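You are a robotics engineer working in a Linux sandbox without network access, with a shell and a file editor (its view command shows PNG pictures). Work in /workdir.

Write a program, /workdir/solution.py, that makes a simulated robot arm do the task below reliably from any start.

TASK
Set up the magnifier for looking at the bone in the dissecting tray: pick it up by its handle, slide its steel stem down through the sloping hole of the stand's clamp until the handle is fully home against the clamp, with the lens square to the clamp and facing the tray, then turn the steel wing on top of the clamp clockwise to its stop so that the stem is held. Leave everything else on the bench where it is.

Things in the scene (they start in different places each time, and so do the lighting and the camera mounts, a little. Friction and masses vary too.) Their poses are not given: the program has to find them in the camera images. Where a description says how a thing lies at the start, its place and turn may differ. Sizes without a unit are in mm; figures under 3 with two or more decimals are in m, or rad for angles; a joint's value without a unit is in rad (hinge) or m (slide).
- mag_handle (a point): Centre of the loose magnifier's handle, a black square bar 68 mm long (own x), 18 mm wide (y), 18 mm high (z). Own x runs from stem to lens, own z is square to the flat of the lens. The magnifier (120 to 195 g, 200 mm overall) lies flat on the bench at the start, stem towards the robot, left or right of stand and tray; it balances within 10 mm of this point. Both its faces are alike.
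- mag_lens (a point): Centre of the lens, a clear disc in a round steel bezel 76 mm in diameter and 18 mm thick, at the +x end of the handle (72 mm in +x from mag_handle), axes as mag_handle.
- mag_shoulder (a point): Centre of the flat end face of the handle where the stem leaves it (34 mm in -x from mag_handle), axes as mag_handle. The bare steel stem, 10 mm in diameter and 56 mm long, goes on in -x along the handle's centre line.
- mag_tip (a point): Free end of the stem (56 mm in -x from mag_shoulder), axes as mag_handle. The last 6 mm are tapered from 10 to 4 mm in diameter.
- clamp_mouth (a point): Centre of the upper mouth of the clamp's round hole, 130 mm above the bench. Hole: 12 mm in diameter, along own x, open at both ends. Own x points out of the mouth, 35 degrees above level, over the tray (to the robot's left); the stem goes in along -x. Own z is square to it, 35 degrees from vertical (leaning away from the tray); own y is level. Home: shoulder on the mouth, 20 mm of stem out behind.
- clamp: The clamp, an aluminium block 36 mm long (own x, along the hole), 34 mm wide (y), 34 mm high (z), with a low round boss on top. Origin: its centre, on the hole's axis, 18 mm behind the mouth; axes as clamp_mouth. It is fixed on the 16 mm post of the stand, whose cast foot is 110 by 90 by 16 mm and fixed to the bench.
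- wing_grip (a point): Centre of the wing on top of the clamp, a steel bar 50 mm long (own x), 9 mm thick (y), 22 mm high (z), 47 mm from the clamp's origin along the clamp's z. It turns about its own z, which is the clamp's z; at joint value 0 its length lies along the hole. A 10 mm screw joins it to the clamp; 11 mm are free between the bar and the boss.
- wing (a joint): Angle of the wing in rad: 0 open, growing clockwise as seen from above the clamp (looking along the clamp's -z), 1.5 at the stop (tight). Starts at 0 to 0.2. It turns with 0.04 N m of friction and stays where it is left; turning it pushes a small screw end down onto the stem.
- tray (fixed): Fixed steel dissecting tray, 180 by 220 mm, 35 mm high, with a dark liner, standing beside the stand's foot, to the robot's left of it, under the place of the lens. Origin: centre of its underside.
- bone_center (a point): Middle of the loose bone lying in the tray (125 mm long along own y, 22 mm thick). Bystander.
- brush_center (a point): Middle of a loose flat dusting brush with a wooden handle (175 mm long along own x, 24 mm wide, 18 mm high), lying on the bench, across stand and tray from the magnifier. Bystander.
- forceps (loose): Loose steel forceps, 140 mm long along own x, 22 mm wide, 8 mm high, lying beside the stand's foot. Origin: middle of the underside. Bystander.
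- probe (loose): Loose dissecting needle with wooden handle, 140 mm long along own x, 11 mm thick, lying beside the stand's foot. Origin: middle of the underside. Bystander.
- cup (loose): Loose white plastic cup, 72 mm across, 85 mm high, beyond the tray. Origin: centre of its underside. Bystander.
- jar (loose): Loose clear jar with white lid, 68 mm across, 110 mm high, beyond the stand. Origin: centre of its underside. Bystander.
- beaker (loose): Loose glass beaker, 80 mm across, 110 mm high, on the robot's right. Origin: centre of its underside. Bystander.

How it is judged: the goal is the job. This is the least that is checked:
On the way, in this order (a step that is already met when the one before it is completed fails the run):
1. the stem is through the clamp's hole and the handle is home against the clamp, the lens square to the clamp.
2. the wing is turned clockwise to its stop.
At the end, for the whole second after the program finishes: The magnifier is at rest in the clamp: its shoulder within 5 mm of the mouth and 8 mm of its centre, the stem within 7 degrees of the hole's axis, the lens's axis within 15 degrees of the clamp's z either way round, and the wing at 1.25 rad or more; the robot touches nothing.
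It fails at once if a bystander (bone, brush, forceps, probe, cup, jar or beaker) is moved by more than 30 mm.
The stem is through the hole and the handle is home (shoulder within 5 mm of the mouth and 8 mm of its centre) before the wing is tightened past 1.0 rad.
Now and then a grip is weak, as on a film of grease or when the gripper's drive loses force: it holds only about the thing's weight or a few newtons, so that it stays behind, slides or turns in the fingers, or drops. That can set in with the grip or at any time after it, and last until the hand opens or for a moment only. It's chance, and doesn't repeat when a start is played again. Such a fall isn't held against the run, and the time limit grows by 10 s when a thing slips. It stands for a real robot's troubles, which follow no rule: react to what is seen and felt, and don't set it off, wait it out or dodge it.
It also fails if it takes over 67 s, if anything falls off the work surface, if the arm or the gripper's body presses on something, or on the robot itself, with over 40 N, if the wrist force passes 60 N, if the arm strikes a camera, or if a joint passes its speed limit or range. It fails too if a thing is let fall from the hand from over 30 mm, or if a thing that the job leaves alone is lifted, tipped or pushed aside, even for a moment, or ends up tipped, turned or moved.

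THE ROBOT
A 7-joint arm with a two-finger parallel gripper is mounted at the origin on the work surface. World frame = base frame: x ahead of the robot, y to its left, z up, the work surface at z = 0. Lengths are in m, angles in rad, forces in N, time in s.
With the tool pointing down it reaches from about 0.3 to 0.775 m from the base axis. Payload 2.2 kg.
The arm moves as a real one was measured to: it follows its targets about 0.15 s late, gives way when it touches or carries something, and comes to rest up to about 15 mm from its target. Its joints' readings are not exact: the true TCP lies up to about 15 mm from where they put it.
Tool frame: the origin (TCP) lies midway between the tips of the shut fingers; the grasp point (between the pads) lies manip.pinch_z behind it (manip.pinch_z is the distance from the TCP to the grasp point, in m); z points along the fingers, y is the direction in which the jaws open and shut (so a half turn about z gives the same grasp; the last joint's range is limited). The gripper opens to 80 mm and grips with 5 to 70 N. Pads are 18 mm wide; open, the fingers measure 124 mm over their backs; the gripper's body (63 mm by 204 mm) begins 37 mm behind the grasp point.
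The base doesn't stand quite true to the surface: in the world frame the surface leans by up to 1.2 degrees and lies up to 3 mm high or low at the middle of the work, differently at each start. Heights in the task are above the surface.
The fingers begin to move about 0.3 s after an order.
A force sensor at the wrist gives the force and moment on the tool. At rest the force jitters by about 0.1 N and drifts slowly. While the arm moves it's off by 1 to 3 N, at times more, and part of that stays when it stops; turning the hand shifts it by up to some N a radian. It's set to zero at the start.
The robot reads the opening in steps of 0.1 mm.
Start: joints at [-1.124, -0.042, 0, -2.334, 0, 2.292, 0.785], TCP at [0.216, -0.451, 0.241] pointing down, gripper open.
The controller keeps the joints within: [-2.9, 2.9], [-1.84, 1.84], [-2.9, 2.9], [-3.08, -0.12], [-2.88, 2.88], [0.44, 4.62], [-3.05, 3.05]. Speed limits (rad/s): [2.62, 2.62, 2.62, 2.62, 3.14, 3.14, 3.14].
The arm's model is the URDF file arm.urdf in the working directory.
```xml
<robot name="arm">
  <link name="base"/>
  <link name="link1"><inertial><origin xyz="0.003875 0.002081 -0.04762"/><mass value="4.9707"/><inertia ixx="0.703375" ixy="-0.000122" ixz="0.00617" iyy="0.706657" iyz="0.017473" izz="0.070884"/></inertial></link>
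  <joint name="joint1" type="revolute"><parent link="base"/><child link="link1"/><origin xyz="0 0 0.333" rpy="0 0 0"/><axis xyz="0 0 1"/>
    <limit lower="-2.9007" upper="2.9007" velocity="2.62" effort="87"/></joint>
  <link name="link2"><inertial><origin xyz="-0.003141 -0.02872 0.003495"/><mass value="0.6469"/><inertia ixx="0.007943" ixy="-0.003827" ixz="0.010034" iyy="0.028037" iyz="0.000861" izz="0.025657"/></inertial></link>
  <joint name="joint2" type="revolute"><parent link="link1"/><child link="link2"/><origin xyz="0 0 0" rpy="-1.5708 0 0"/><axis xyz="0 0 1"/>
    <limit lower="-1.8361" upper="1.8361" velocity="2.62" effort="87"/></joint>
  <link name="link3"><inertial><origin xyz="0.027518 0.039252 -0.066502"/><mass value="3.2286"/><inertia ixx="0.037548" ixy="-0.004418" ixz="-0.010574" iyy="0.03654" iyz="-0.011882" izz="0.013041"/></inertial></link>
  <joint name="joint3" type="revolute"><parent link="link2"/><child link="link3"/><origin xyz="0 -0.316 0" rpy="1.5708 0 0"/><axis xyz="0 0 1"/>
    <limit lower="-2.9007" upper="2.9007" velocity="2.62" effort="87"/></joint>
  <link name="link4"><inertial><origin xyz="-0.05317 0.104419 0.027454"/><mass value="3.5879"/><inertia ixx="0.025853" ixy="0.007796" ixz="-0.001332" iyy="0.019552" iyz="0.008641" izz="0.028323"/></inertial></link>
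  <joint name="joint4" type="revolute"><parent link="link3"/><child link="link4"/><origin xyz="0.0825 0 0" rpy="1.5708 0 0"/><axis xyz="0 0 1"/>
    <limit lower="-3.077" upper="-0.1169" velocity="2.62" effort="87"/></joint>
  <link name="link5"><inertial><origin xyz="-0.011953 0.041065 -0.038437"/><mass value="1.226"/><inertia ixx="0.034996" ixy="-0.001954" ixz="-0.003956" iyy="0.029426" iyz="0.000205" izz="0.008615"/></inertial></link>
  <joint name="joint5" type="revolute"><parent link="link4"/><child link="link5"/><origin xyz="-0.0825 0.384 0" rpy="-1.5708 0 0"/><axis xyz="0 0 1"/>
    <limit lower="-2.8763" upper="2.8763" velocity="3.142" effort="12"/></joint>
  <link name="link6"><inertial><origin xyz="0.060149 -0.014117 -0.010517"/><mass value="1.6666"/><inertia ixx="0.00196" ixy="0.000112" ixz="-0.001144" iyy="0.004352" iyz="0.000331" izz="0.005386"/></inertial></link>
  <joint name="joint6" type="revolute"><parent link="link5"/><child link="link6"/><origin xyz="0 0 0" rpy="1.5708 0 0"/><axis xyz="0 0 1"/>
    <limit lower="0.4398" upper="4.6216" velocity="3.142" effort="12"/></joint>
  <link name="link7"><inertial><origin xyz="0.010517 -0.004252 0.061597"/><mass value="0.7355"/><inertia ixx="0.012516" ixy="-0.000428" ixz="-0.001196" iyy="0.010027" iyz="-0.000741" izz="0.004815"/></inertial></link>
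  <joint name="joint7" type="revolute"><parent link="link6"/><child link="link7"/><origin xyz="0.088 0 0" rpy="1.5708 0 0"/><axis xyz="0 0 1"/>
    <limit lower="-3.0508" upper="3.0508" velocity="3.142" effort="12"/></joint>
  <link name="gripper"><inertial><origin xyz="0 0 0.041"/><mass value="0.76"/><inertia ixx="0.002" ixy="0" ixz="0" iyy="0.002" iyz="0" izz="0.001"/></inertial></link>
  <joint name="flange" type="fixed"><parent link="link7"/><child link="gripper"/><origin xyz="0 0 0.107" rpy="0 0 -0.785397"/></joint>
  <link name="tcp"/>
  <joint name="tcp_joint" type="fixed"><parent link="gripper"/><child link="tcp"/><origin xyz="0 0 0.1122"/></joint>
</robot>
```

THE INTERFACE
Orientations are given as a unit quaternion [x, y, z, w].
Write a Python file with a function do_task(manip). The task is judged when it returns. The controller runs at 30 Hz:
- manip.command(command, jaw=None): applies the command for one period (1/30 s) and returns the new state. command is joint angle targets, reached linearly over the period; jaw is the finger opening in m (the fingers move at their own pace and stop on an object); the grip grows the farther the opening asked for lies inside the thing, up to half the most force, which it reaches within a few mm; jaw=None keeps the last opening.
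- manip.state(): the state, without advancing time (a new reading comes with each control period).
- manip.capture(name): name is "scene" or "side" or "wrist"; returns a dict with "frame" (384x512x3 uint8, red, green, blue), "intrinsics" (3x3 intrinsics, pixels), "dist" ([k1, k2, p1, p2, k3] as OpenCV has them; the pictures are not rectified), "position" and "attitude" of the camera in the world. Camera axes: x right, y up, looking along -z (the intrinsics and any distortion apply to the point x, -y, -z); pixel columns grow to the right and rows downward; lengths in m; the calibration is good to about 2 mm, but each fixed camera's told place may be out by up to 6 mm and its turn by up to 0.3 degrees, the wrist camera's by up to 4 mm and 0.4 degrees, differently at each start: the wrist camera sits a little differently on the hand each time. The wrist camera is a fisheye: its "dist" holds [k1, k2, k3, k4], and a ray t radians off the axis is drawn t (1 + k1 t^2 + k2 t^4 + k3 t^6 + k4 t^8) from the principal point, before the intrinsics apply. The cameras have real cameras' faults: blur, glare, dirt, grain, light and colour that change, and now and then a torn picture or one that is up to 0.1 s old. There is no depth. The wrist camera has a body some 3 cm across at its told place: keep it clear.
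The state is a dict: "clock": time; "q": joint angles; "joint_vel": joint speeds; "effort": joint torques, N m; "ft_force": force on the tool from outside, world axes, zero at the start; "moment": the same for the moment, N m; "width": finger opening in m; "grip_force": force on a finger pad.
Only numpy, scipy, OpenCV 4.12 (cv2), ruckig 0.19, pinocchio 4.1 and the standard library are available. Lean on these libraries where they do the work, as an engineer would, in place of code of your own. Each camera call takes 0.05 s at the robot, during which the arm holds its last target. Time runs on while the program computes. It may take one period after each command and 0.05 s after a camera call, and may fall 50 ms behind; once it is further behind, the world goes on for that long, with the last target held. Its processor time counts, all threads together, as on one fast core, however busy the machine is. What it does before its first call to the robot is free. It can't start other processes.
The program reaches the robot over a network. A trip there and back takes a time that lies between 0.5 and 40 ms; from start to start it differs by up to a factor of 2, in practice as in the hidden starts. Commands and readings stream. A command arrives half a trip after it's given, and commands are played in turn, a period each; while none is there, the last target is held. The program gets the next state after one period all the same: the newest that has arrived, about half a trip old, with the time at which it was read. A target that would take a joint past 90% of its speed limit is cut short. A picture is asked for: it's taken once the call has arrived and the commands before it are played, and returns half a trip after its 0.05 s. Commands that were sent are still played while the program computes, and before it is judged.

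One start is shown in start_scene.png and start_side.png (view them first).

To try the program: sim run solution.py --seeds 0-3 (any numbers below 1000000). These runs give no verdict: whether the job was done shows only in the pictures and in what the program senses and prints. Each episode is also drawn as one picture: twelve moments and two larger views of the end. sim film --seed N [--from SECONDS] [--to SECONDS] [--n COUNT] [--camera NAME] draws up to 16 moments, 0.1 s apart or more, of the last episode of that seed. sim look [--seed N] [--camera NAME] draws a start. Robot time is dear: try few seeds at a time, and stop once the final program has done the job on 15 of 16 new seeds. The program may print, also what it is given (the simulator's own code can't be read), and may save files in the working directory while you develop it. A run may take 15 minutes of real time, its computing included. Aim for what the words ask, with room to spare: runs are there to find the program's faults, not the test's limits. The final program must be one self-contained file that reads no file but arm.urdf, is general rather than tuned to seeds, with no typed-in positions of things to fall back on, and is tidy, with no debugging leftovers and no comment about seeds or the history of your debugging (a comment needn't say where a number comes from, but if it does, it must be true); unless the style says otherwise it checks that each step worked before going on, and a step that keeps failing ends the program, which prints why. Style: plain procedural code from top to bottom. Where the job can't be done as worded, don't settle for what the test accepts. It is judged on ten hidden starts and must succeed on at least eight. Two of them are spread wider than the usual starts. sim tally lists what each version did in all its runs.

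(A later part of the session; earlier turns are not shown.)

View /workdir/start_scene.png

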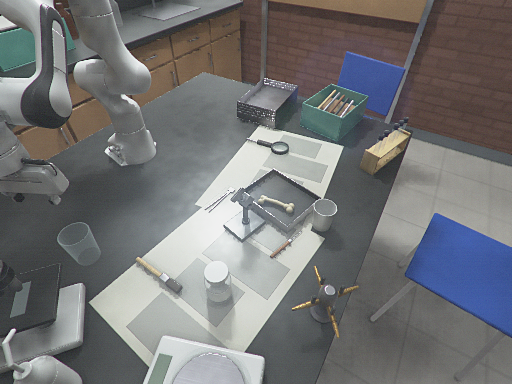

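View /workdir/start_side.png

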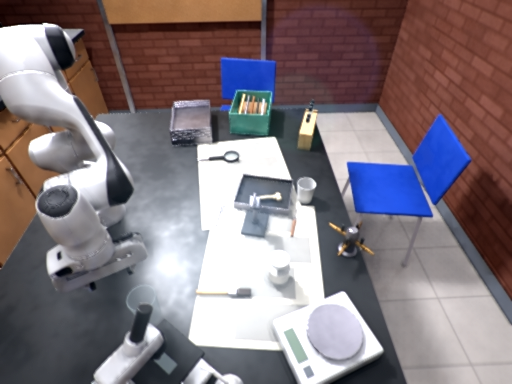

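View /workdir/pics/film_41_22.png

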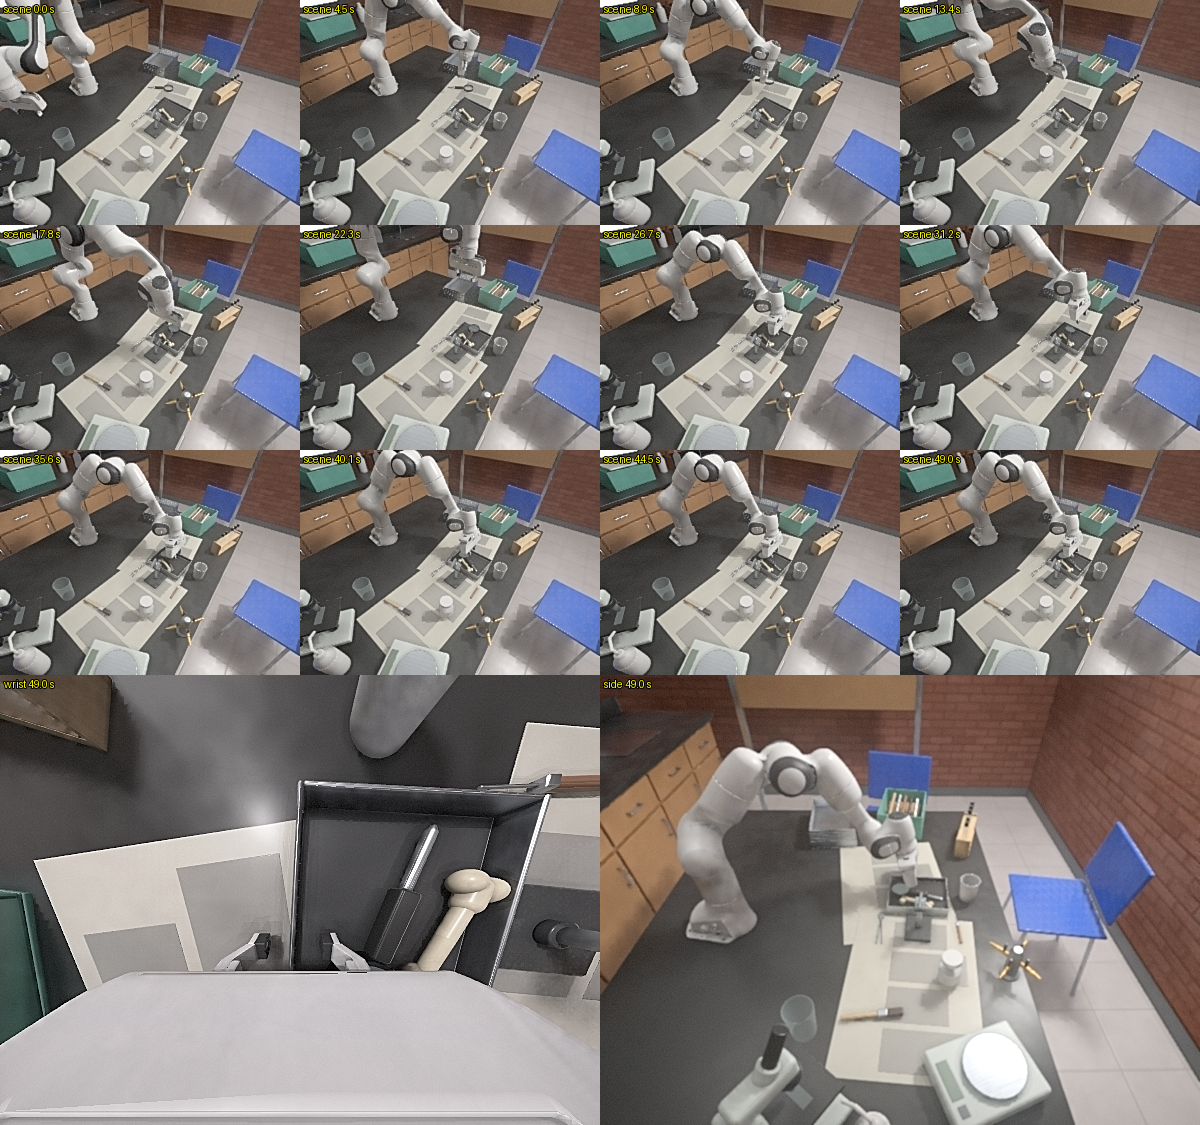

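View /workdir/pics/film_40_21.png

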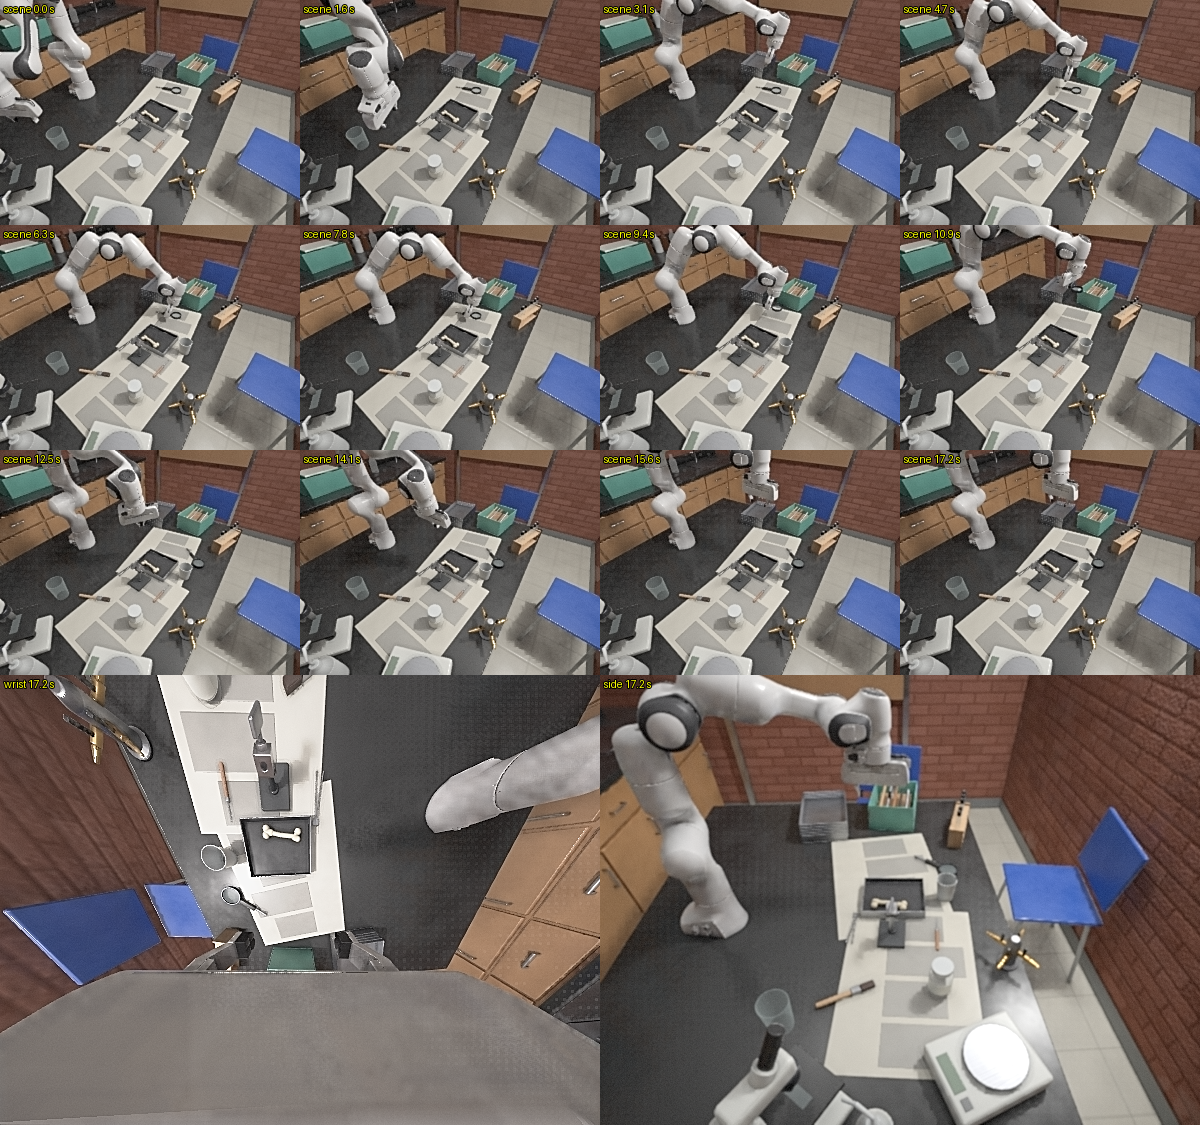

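```bash
cd /workdir && cat show.py off.py dv.py; cat out_*.txt | head -80; ls d | wc -l; sim tally
```

```bash
cd /workdir && cat > /tmp/v.py <<'E'
import sys; sys.path.insert(0,'/workdir')
from off import *
import pickle, cv2, numpy as np, glob
L=load('0659') if 'load' in dir() else None
for i,(n,r,s) in enumerate(L['caps']): print(i,n,round(s['clock'],1), np.round(r['position'],3))
E
OMP_NUM_THREADS=1 python3 /tmp/v.py
```

```text
import sys
from dv import *
import solution as S
ims=[]
for a in sys.argv[1:]:
  name,_,sel=a.partition(':'); L=pickle.load(open(glob.glob(f'd/run_*{name}.pkl')[-1],'rb'))
  for i in ([int(x) for x in sel.split(',')] if sel else range(len(L['fits']))):
    f=L['fits'][i]; n,c,s=L['caps'][f['cap']]
    v=S.make_view([c],n=='wrist',f['blockers']); v['pose']=f.get('campose',v['pose'])
    px=S.visible_edges(v,f['pose'],f['parts'],2.5)[0]; lo,hi=px.min(0)-12,px.max(0)+12; w=int(min(384,max(hi-lo))); x0,y0=np.clip(((lo+hi-w)/2).astype(int),0,[512-w,384-w]); z=480/w
    im=cv2.resize(c['frame'][y0:y0+w,x0:x0+w,::-1],(480,480),interpolation=cv2.INTER_CUBIC)
    for u in px: cv2.circle(im,tuple(np.round(((u-[x0,y0]+.5)*z-.5)*8).astype(int).tolist()),5,(0,255,0),-1,cv2.LINE_AA,3)
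    cv2.putText(im,f"{name} {i} t={f['t']:.1f}",(5,20),0,.6,(0,255,255),2); ims.append(im)
grid(ims,4,'m1.png')
from dv import *
import solution as S
from solution import *
def load(name):
    L=pickle.load(open(glob.glob(f'd/run_*{name}.pkl')[-1],'rb'))
    def view(i):
        f=L['fits'][i]; k=f['cap']; n,c,s=L['caps'][k]
        v=make_view([L['caps'][k-1][1],c],True,f['blockers']); v['pose']=f.get('campose',v['pose']); v['frame']=c['frame']; v['hand']=tool_pose(s['q']); return v,f
    return L,view
def tile(v,items,txt='',sz=480):
    P=[visible_edges(v,p,parts,2.5)[0] for p,parts in items]; px=np.vstack(P); lo,hi=px.min(0)-12,px.max(0)+12; w=int(min(384,max(hi-lo))); x0,y0=np.clip(((lo+hi-w)/2).astype(int),0,[512-w,384-w]); z=sz/w
    cr=v['frame'][y0:y0+w,x0:x0+w,::-1]; im=cv2.resize(cr,(sz,sz),interpolation=cv2.INTER_CUBIC); im=np.clip(im*(230/np.percentile(cr,97)),0,255).astype(np.uint8)
    for k,px in enumerate(P):
      for u in px: cv2.circle(im,tuple(np.round(((u-[x0,y0]+.5)*z-.5)*8).astype(int).tolist()),5,[(0,255,0),(0,0,255),(255,255,0)][k],-1,cv2.LINE_AA,3)
    cv2.putText(im,txt,(5,20),0,.6,(0,0,255),2); return im
def bias(v,p,parts):
    m,w,_=edge_misses(v,p,parts,2.5); return round(float((m*w).sum()/w.sum()),2)
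import pickle,glob,time,cv2,numpy as np
np.set_printoptions(precision=2,suppress=True,linewidth=170)
def draw(S,view,frame,items,zoom=4,centre=None,size=(160,120),gain=1.0):
    P=[S.visible_edges(view,p,parts,2.5)[0] for p,parts in items]
    c=S.project(view,np.array([centre if centre is not None else items[0][0][:3,3]]))[0][0]
    x0=int(np.clip(c[0]-size[0]/2,0,512-size[0]));y0=int(np.clip(c[1]-size[1]/2,0,384-size[1]))
    im=cv2.resize(frame[y0:y0+size[1],x0:x0+size[0],::-1],None,fx=zoom,fy=zoom,interpolation=cv2.INTER_CUBIC)
    im=np.clip(im*gain,0,255).astype(np.uint8)
    for k,p in enumerate(P):
        for u in p: cv2.circle(im,tuple(np.round(((u-[x0,y0]+.5)*zoom-.5)*8).astype(int).tolist()),6,[(0,255,0),(0,0,255),(255,255,0),(255,0,255)][k%4],-1,cv2.LINE_AA,3)
    return im
def grid(ims,n,name):
    while len(ims)%n: ims.append(ims[0]*0)
    cv2.imwrite(name,np.vstack([np.hstack(ims[i:i+n]) for i in range(0,len(ims),n)]))
import sys,solution; sys.modules["program"]=solution
seed 16: ran (32.93 s, 1.22 s of it while the program computed)
  peaks (forces smoothed over 0.04 s; joint_speed as a share of its limit): {'wrist_N': 15.65, 'joint_speed': 0.64}
  printed:
    [  0.0] rough [ 0.42 -0.22  0.01] 0.733 0.602 [ 0.55 -0.05  0.13] 1.309 0.58
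    [  3.5] lying [  3.11 -10.02   4.66  -1.    -1.79 -54.91] 0.328
    [  5.7] touch [ 0.95 -0.73 -4.52  0.27  0.3   0.76]
    [ 11.4] stand [  7.22  -9.22  11.64 -10.67  15.33  21.04] [0.56, 0.22, 0.6, 0.51]
    [ 13.4] hole [ 1.02  2.88  0.88 -0.02 -0.32  0.03] [0.36, 0.27]
    [ 16.5] enter False 23.574 [ 0.42  0.47 -0.29] [-23.57   0.38  -0.04  -0.09  -0.53   0.05]
    [ 18.5] push True [37.31  1.99 -8.38] [-1.5  12.53 11.57]
    [ 20.0] depth 57.887
    [ 23.5] confirm [-11.85   5.82  -0.13   8.19  15.56   0.14] [-0.51  0.25  0.29 -1.66 -3.26  1.39] 0.749
    [ 28.7] wing True 1.523 0.01 [-0.64  0.02  2.24] [ 3.45  2.42 -6.97]
    [ 31.4] The magnifier is home and the wing is tight.
    log d/run_24234_3856.pkl
seed 20: ran (32.91 s, 1.19 s of it while the program computed)
  peaks (forces smoothed over 0.04 s; joint_speed as a share of its limit): {'wrist_N': 17.61, 'joint_speed': 0.65}
  printed:
    [  0.0] rough [ 0.43 -0.36  0.01] 0.314 0.663 [ 0.57 -0.21  0.13] 1.414 0.542
    [  3.6] lying [  1.7  -11.69   5.18  -1.56  -3.89 -56.43] 0.445
    [  5.7] touch [ 1.06 -0.5  -5.08 -0.21 -0.02  0.41]
    [ 11.6] stand [ -2.22  -4.39  14.15 -25.44  29.48   7.46] [0.53, 0.26, 0.6, 0.38]
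    [ 13.5] hole [ 2.87  1.84  0.49 -0.   -0.22  0.17] [0.44, 0.35]
    [ 16.5] enter False 23.829 [ 0.02  0.14 -0.31] [-23.83   0.81   0.63   0.01   5.03  -2.15]
    [ 18.5] push True [37.76  0.34 -7.46] [-5.24 13.84 11.07]
    [ 20.0] depth 56.775
    [ 23.4] confirm [-5.74  6.16 -0.2  -2.52 13.58 -6.21] [-2.45 -0.27  0.46 -1.45 -3.91 -1.46] 0.711
    [ 28.7] wing True 1.524 0.01 [-0.51  0.95  1.74] [ 1.44 -0.41 -6.99]
    [ 31.4] The magnifier is home and the wing is tight.
    log d/run_24233_3621.pkl
seed 16 drawn, picture: /workdir/pics/film_39_16.png
seed 20 drawn, picture: /workdir/pics/film_39_20.png
2 run
seed 21: ran (17.17 s, 0.82 s of it while the program computed)
  peaks (forces smoothed over 0.04 s; joint_speed as a share of its limit): {'wrist_N': 7.39, 'joint_speed': 0.64}
  printed:
    [  0.0] rough [0.5  0.34 0.01] 0.314 0.574 [ 0.56 -0.08  0.13] 1.466 0.498
    [  4.0] lying [ 12.56   3.07   6.54   0.48  -2.07 -65.58] 0.488
    [  6.3] touch [-1.41 -0.87  2.93  4.67 -1.35  1.82]
    [ 11.2] INJECT {'look': 2, 'delay': 2.2, 'jaw': 0.03, 'dur': 0.6, 't0': 11.1833, 'said': True}
    [ 13.6] The magnifier has dropped.
    [ 15.1] search [0.74 0.26 0.01] -0.628 0.421
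    [ 15.1] Stopped: a needed pose is out of the arm's reach.
    log d/run_24268_5834.pkl
seed 21 drawn, picture: /workdir/pics/film_40_21.png
1 run
seed 22: ran (48.96 s, 1.88 s of it while the program computed)
  peaks (forces smoothed over 0.04 s; joint_speed as a share of its limit): {'wrist_N': 41.87, 'joint_speed': 0.64}
  printed:
    [  0.0] rough [0.44 0.31 0.01] 0.524 0.622 [ 0.63 -0.03  0.13] 1.518 0.507
    [  4.2] lying [15.88 -4.74  1.62 -1.66 -3.5  -6.18] 0.513
    [  6.5] touch [-0.57 -1.07  0.34  2.41  0.01  1.97]
    [ 13.9] stand [  7.83 -14.54   3.16 -26.7   37.25 -29.11] [0.56, 0.42, 0.23, 0.35]
    [ 16.0] hole [ 1.64  0.8   0.09 -0.09 -0.18 -0.01] [0.42, 0.12]
    [ 16.4] INJECT {'look': 4, 'delay': 0.0, 'jaw': 0.03, 'dur': 0.6, 't0': 16.0083, 'said': True}
    [ 19.0] enter False 0.0 [ 0.27  0.21 -0.19] None
    [ 19.0] The tip missed the hole or the handle slipped.
    [ 20.0] The magnifier has dropped.
    [ 21.9] search [0.71 0.21 0.01] -3.142 0.29
    [ 25.2] lying [25.66 12.39 -1.28  0.04 -0.38  5.5 ] 0.215
    [ 25.2] propped [26.73 13.15  4.    0.47 -5.13 18.36] 0.218
    [ 27.2] touch [  7.51  -0.18 -19.4   -2.58   5.21  -4.32]
    [ 28.9] The magnifier didn't come up properly.
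    [ 30.9] lying [ 17.11  -3.24  -0.85  -0.23  -1.03 -25.74] 0.221
    [ 30.9] propped [ 48.17  -4.9   14.56   6.09 -82.47 -24.78] 0.302
    [ 32.9] touch [  6.    -0.09 -18.4   -1.25   4.63   0.7 ]
    [ 34.5] The magnifier didn't come up properly.
    [ 36.8] lying [40.53 -2.42 -0.14 -0.6  -0.58 -1.67] 0.221
    [ 36.8] propped [ 43.04  -8.67   3.71   3.79  -4.12 -91.71] 0.234
    [ 38.8] touch [ 16.7   -1.14 -33.56  10.75  26.52  -8.29]
    [ 40.7] The magnifier didn't come up properly.
    [ 43.0] lying [-19.62  -0.8   -3.43  -0.14   2.32   1.53] 0.253
    [ 43.0] propped [-18.79  -0.93  -2.36  -0.52  29.34  -1.95] 0.252
    [ 45.0] touch [  4.61  -0.27 -22.57   5.57   0.09  12.44]
    [ 46.6] The magnifier didn't come up properly.
    [ 47.6] Stopped: the magnifier could not be brought into the clamp.
    log d/run_24347_0659.pkl
seed 22 drawn, picture: /workdir/pics/film_41_22.png
1 run
38
version 1, ex1.py: 1 runs, on seeds 2; peak wrist force 2 N, highest fall 0 mm, largest shift of a thing to be left alone 0 mm
version 2, ex2.py: 16 runs, on seeds 0-15; peak wrist force 0 N, highest fall 0 mm, largest shift of a thing to be left alone 0 mm
version 3, dev.py: 1 runs, on seeds 2; peak wrist force 15 N, highest fall 1 mm, largest shift of a thing to be left alone 0 mm
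version 4, dev.py: 4 runs, on seeds 3-6; peak wrist force 19 N, highest fall 1 mm, largest shift of a thing to be left alone 0 mm
version 5, ex3.py: 1 runs, on seeds 4; peak wrist force 2 N, highest fall 0 mm, largest shift of a thing to be left alone 0 mm
version 6, dev.py: 6 runs, on seeds 7-12; peak wrist force 19 N, highest fall 1 mm, largest shift of a thing to be left alone 0 mm
version 7, dev.py: 8 runs, on seeds 13-20; peak wrist force 17 N, highest fall 1 mm, largest shift of a thing to be left alone 0 mm
version 8, inj_a.py: 2 runs, on seeds 16,20; peak wrist force 18 N, highest fall 1 mm, largest shift of a thing to be left alone 0 mm
version 9, inj_b.py: 1 runs, on seeds 21; peak wrist force 7 N, highest fall 172 mm, largest shift of a thing to be left alone 0 mm
version 10, inj_c.py: 1 runs, on seeds 22; peak wrist force 42 N, highest fall 86 mm, largest shift of a thing to be left alone 11 mm
The program as it stands hasn't run.
```

```text
Traceback (most recent call last):
  File "/tmp/v.py", line 5, in <module>
    for i,(n,r,s) in enumerate(L['caps']): print(i,n,round(s['clock'],1), np.round(r['position'],3))
                               ~^^^^^^^^
TypeError: tuple indices must be integers or slices, not str
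```

```bash
cd /workdir && cat > /tmp/v.py <<'E'
import sys; sys.path.insert(0,'/workdir')
from off import *
L,_=load('0659')
ims=[]
for i,(n,r,s) in enumerate(L['caps']):
    if i%2: print(i,n,round(s['clock'],1), np.round(r['position'],3))
    if i%2 and 21<s['clock']<32 or (i%2 and 35<s['clock']<38): ims.append(cv2.resize(r['frame'][:,:,::-1],(768,576),interpolation=cv2.INTER_CUBIC))
grid(ims,2,'m1.png')
E
OMP_NUM_THREADS=1 python3 /tmp/v.py
```

View /workdir/m1.png

```text
1 scene 0.2 [ 0.95 -0.56  0.76]
3 side 0.3 [ 0.54 -0.86  0.91]
5 wrist 4.4 [0.4  0.29 0.24]
7 wrist 9.4 [0.41 0.3  0.18]
9 wrist 14.1 [ 0.53 -0.04  0.33]
11 wrist 16.2 [ 0.64 -0.03  0.26]
13 wrist 19.2 [ 0.64 -0.06  0.24]
15 wrist 22.1 [0.54 0.11 0.45]
17 scene 22.3 [ 0.95 -0.56  0.76]
19 side 22.5 [ 0.54 -0.86  0.91]
21 wrist 25.4 [0.75 0.21 0.25]
23 wrist 31.1 [0.73 0.19 0.24]
25 wrist 37.0 [0.71 0.2  0.24]
27 wrist 43.2 [0.67 0.2  0.24]
```

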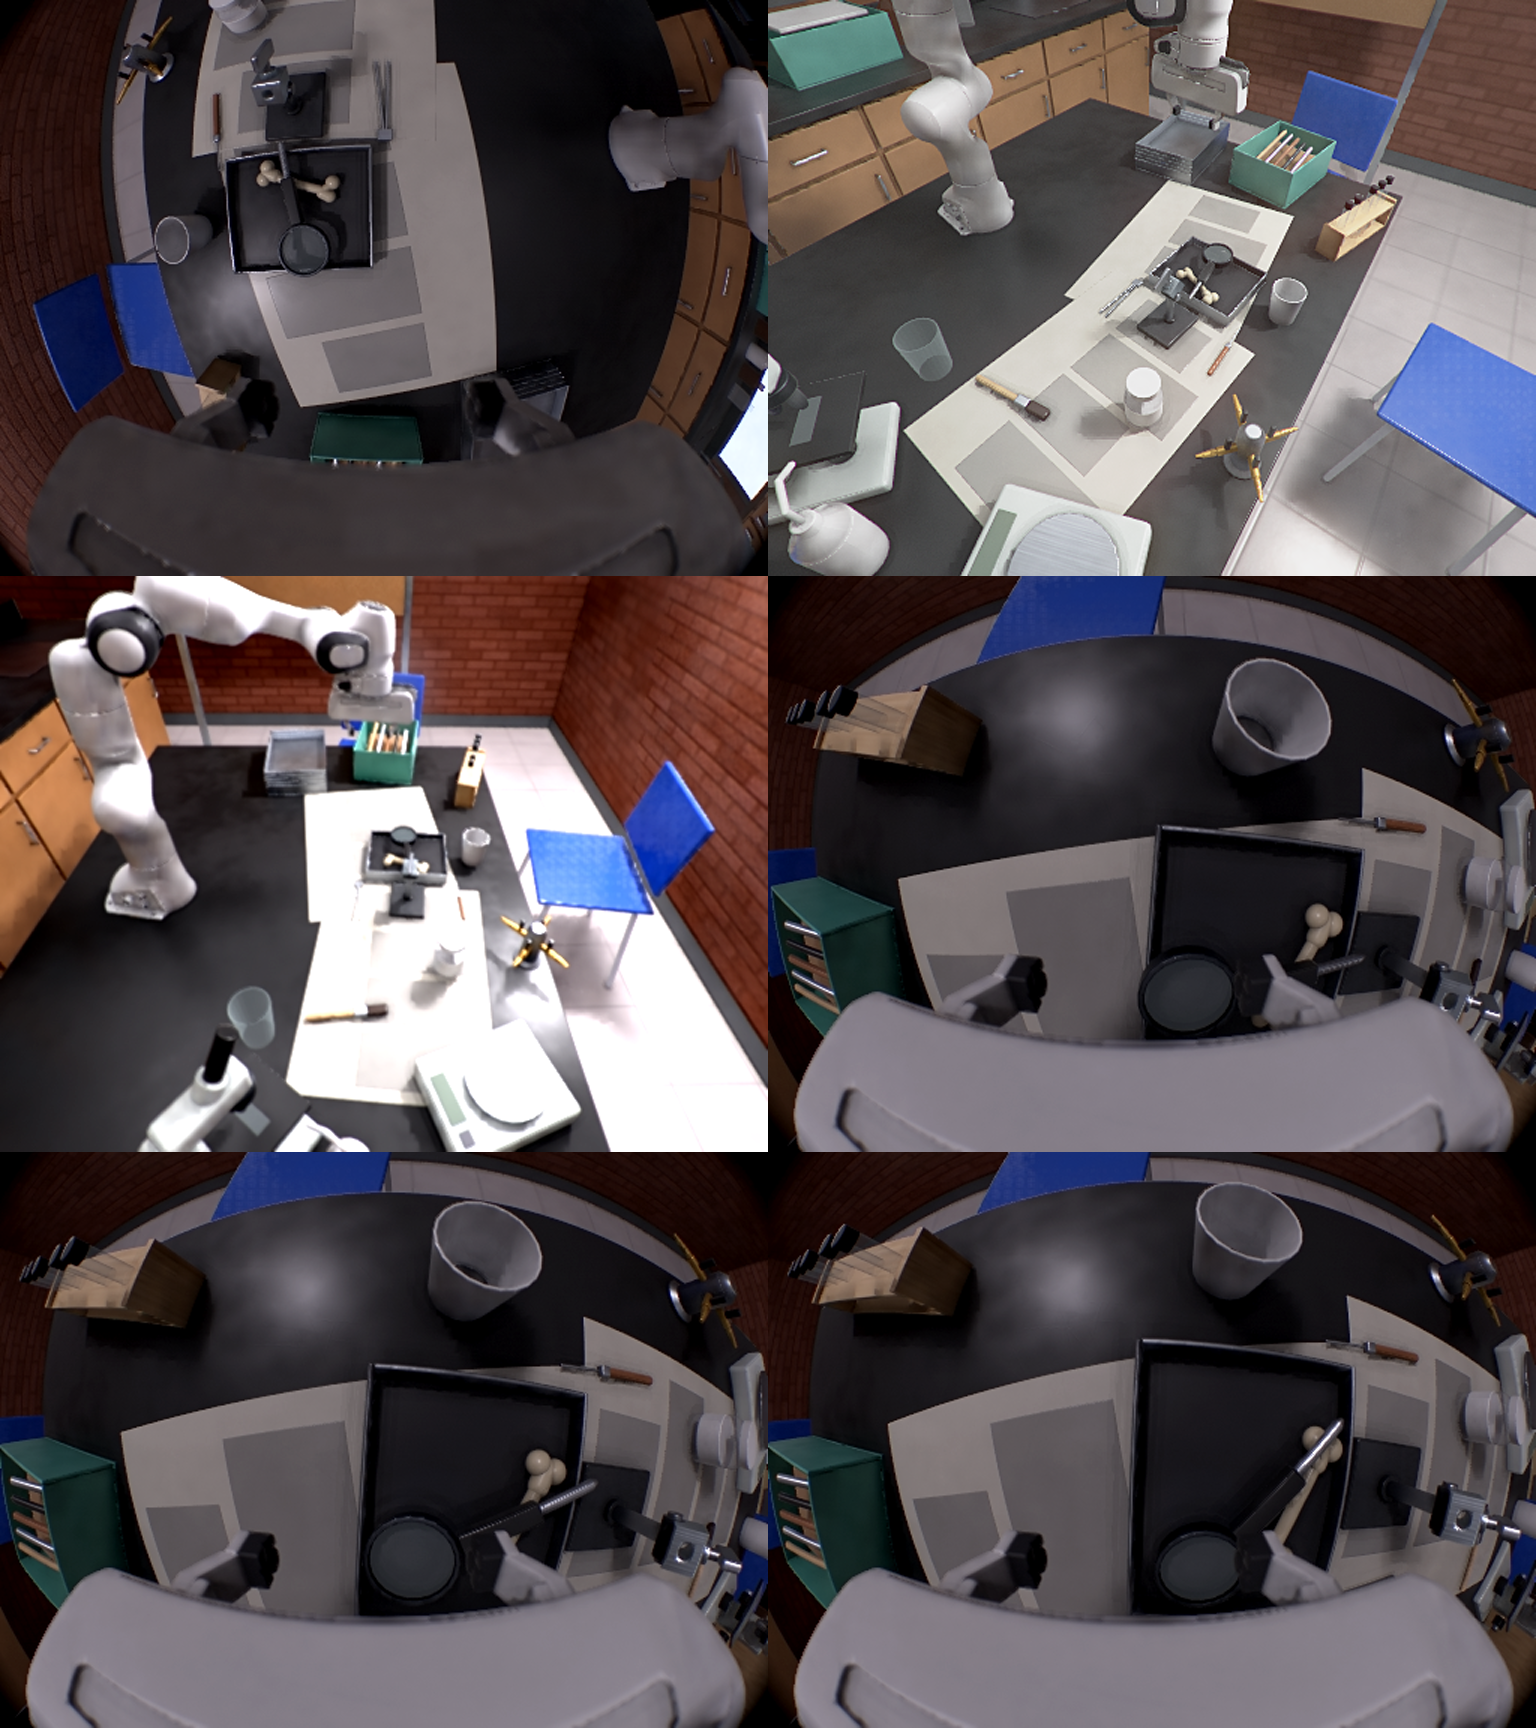

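```bash
cd /workdir && cat > fall.py <<'E'
from off import *
def views_of(name, k):
    L,_=load(name); C=L['caps']
    start=[make_view([C[i][1],C[i+1][1]],False) for i in (0,2)]
    s=C[k+1][2]; w=make_view([C[k][1],C[k+1][1]],True,placed(tool_pose(s['q']),hand_parts(s['width']))); w['frame']=C[k+1][1]['frame']
    now=[make_view([C[i][1],C[i+1][1]],False) for i in (k+2,k+4)]
    return start,w,now
if __name__=='__main__':
  L,_=load('5834'); print([(i,n) for i,(n,_,_) in enumerate(L['caps'])])
  start,w,now=views_of('0659',14)
  ims=[]
  for h in (0.012,0.042):
    for v,r in ((w,None),(now[0],start[0]),(now[1],start[1])):
        f=edge_map(v,h)**2
        if r is not None: f=f-edge_map(r,h)**2*1; f=f*(np.abs(edge_map(v,h))>np.abs(edge_map(r,h))*0.5)
        ims.append(cv2.resize((np.clip(np.abs(f),0,1)*255).astype(np.uint8)[160:280,80:200],(480,480),interpolation=cv2.INTER_NEAREST))
  grid(ims,3,'m1.png')
E
OMP_NUM_THREADS=1 python3 fall.py
```

View /workdir/m1.png

```text
[(0, 'scene'), (1, 'scene'), (2, 'side'), (3, 'side'), (4, 'wrist'), (5, 'wrist'), (6, 'wrist'), (7, 'wrist'), (8, 'wrist'), (9, 'wrist'), (10, 'wrist'), (11, 'wrist'), (12, 'scene'), (13, 'scene'), (14, 'side'), (15, 'side')]
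```

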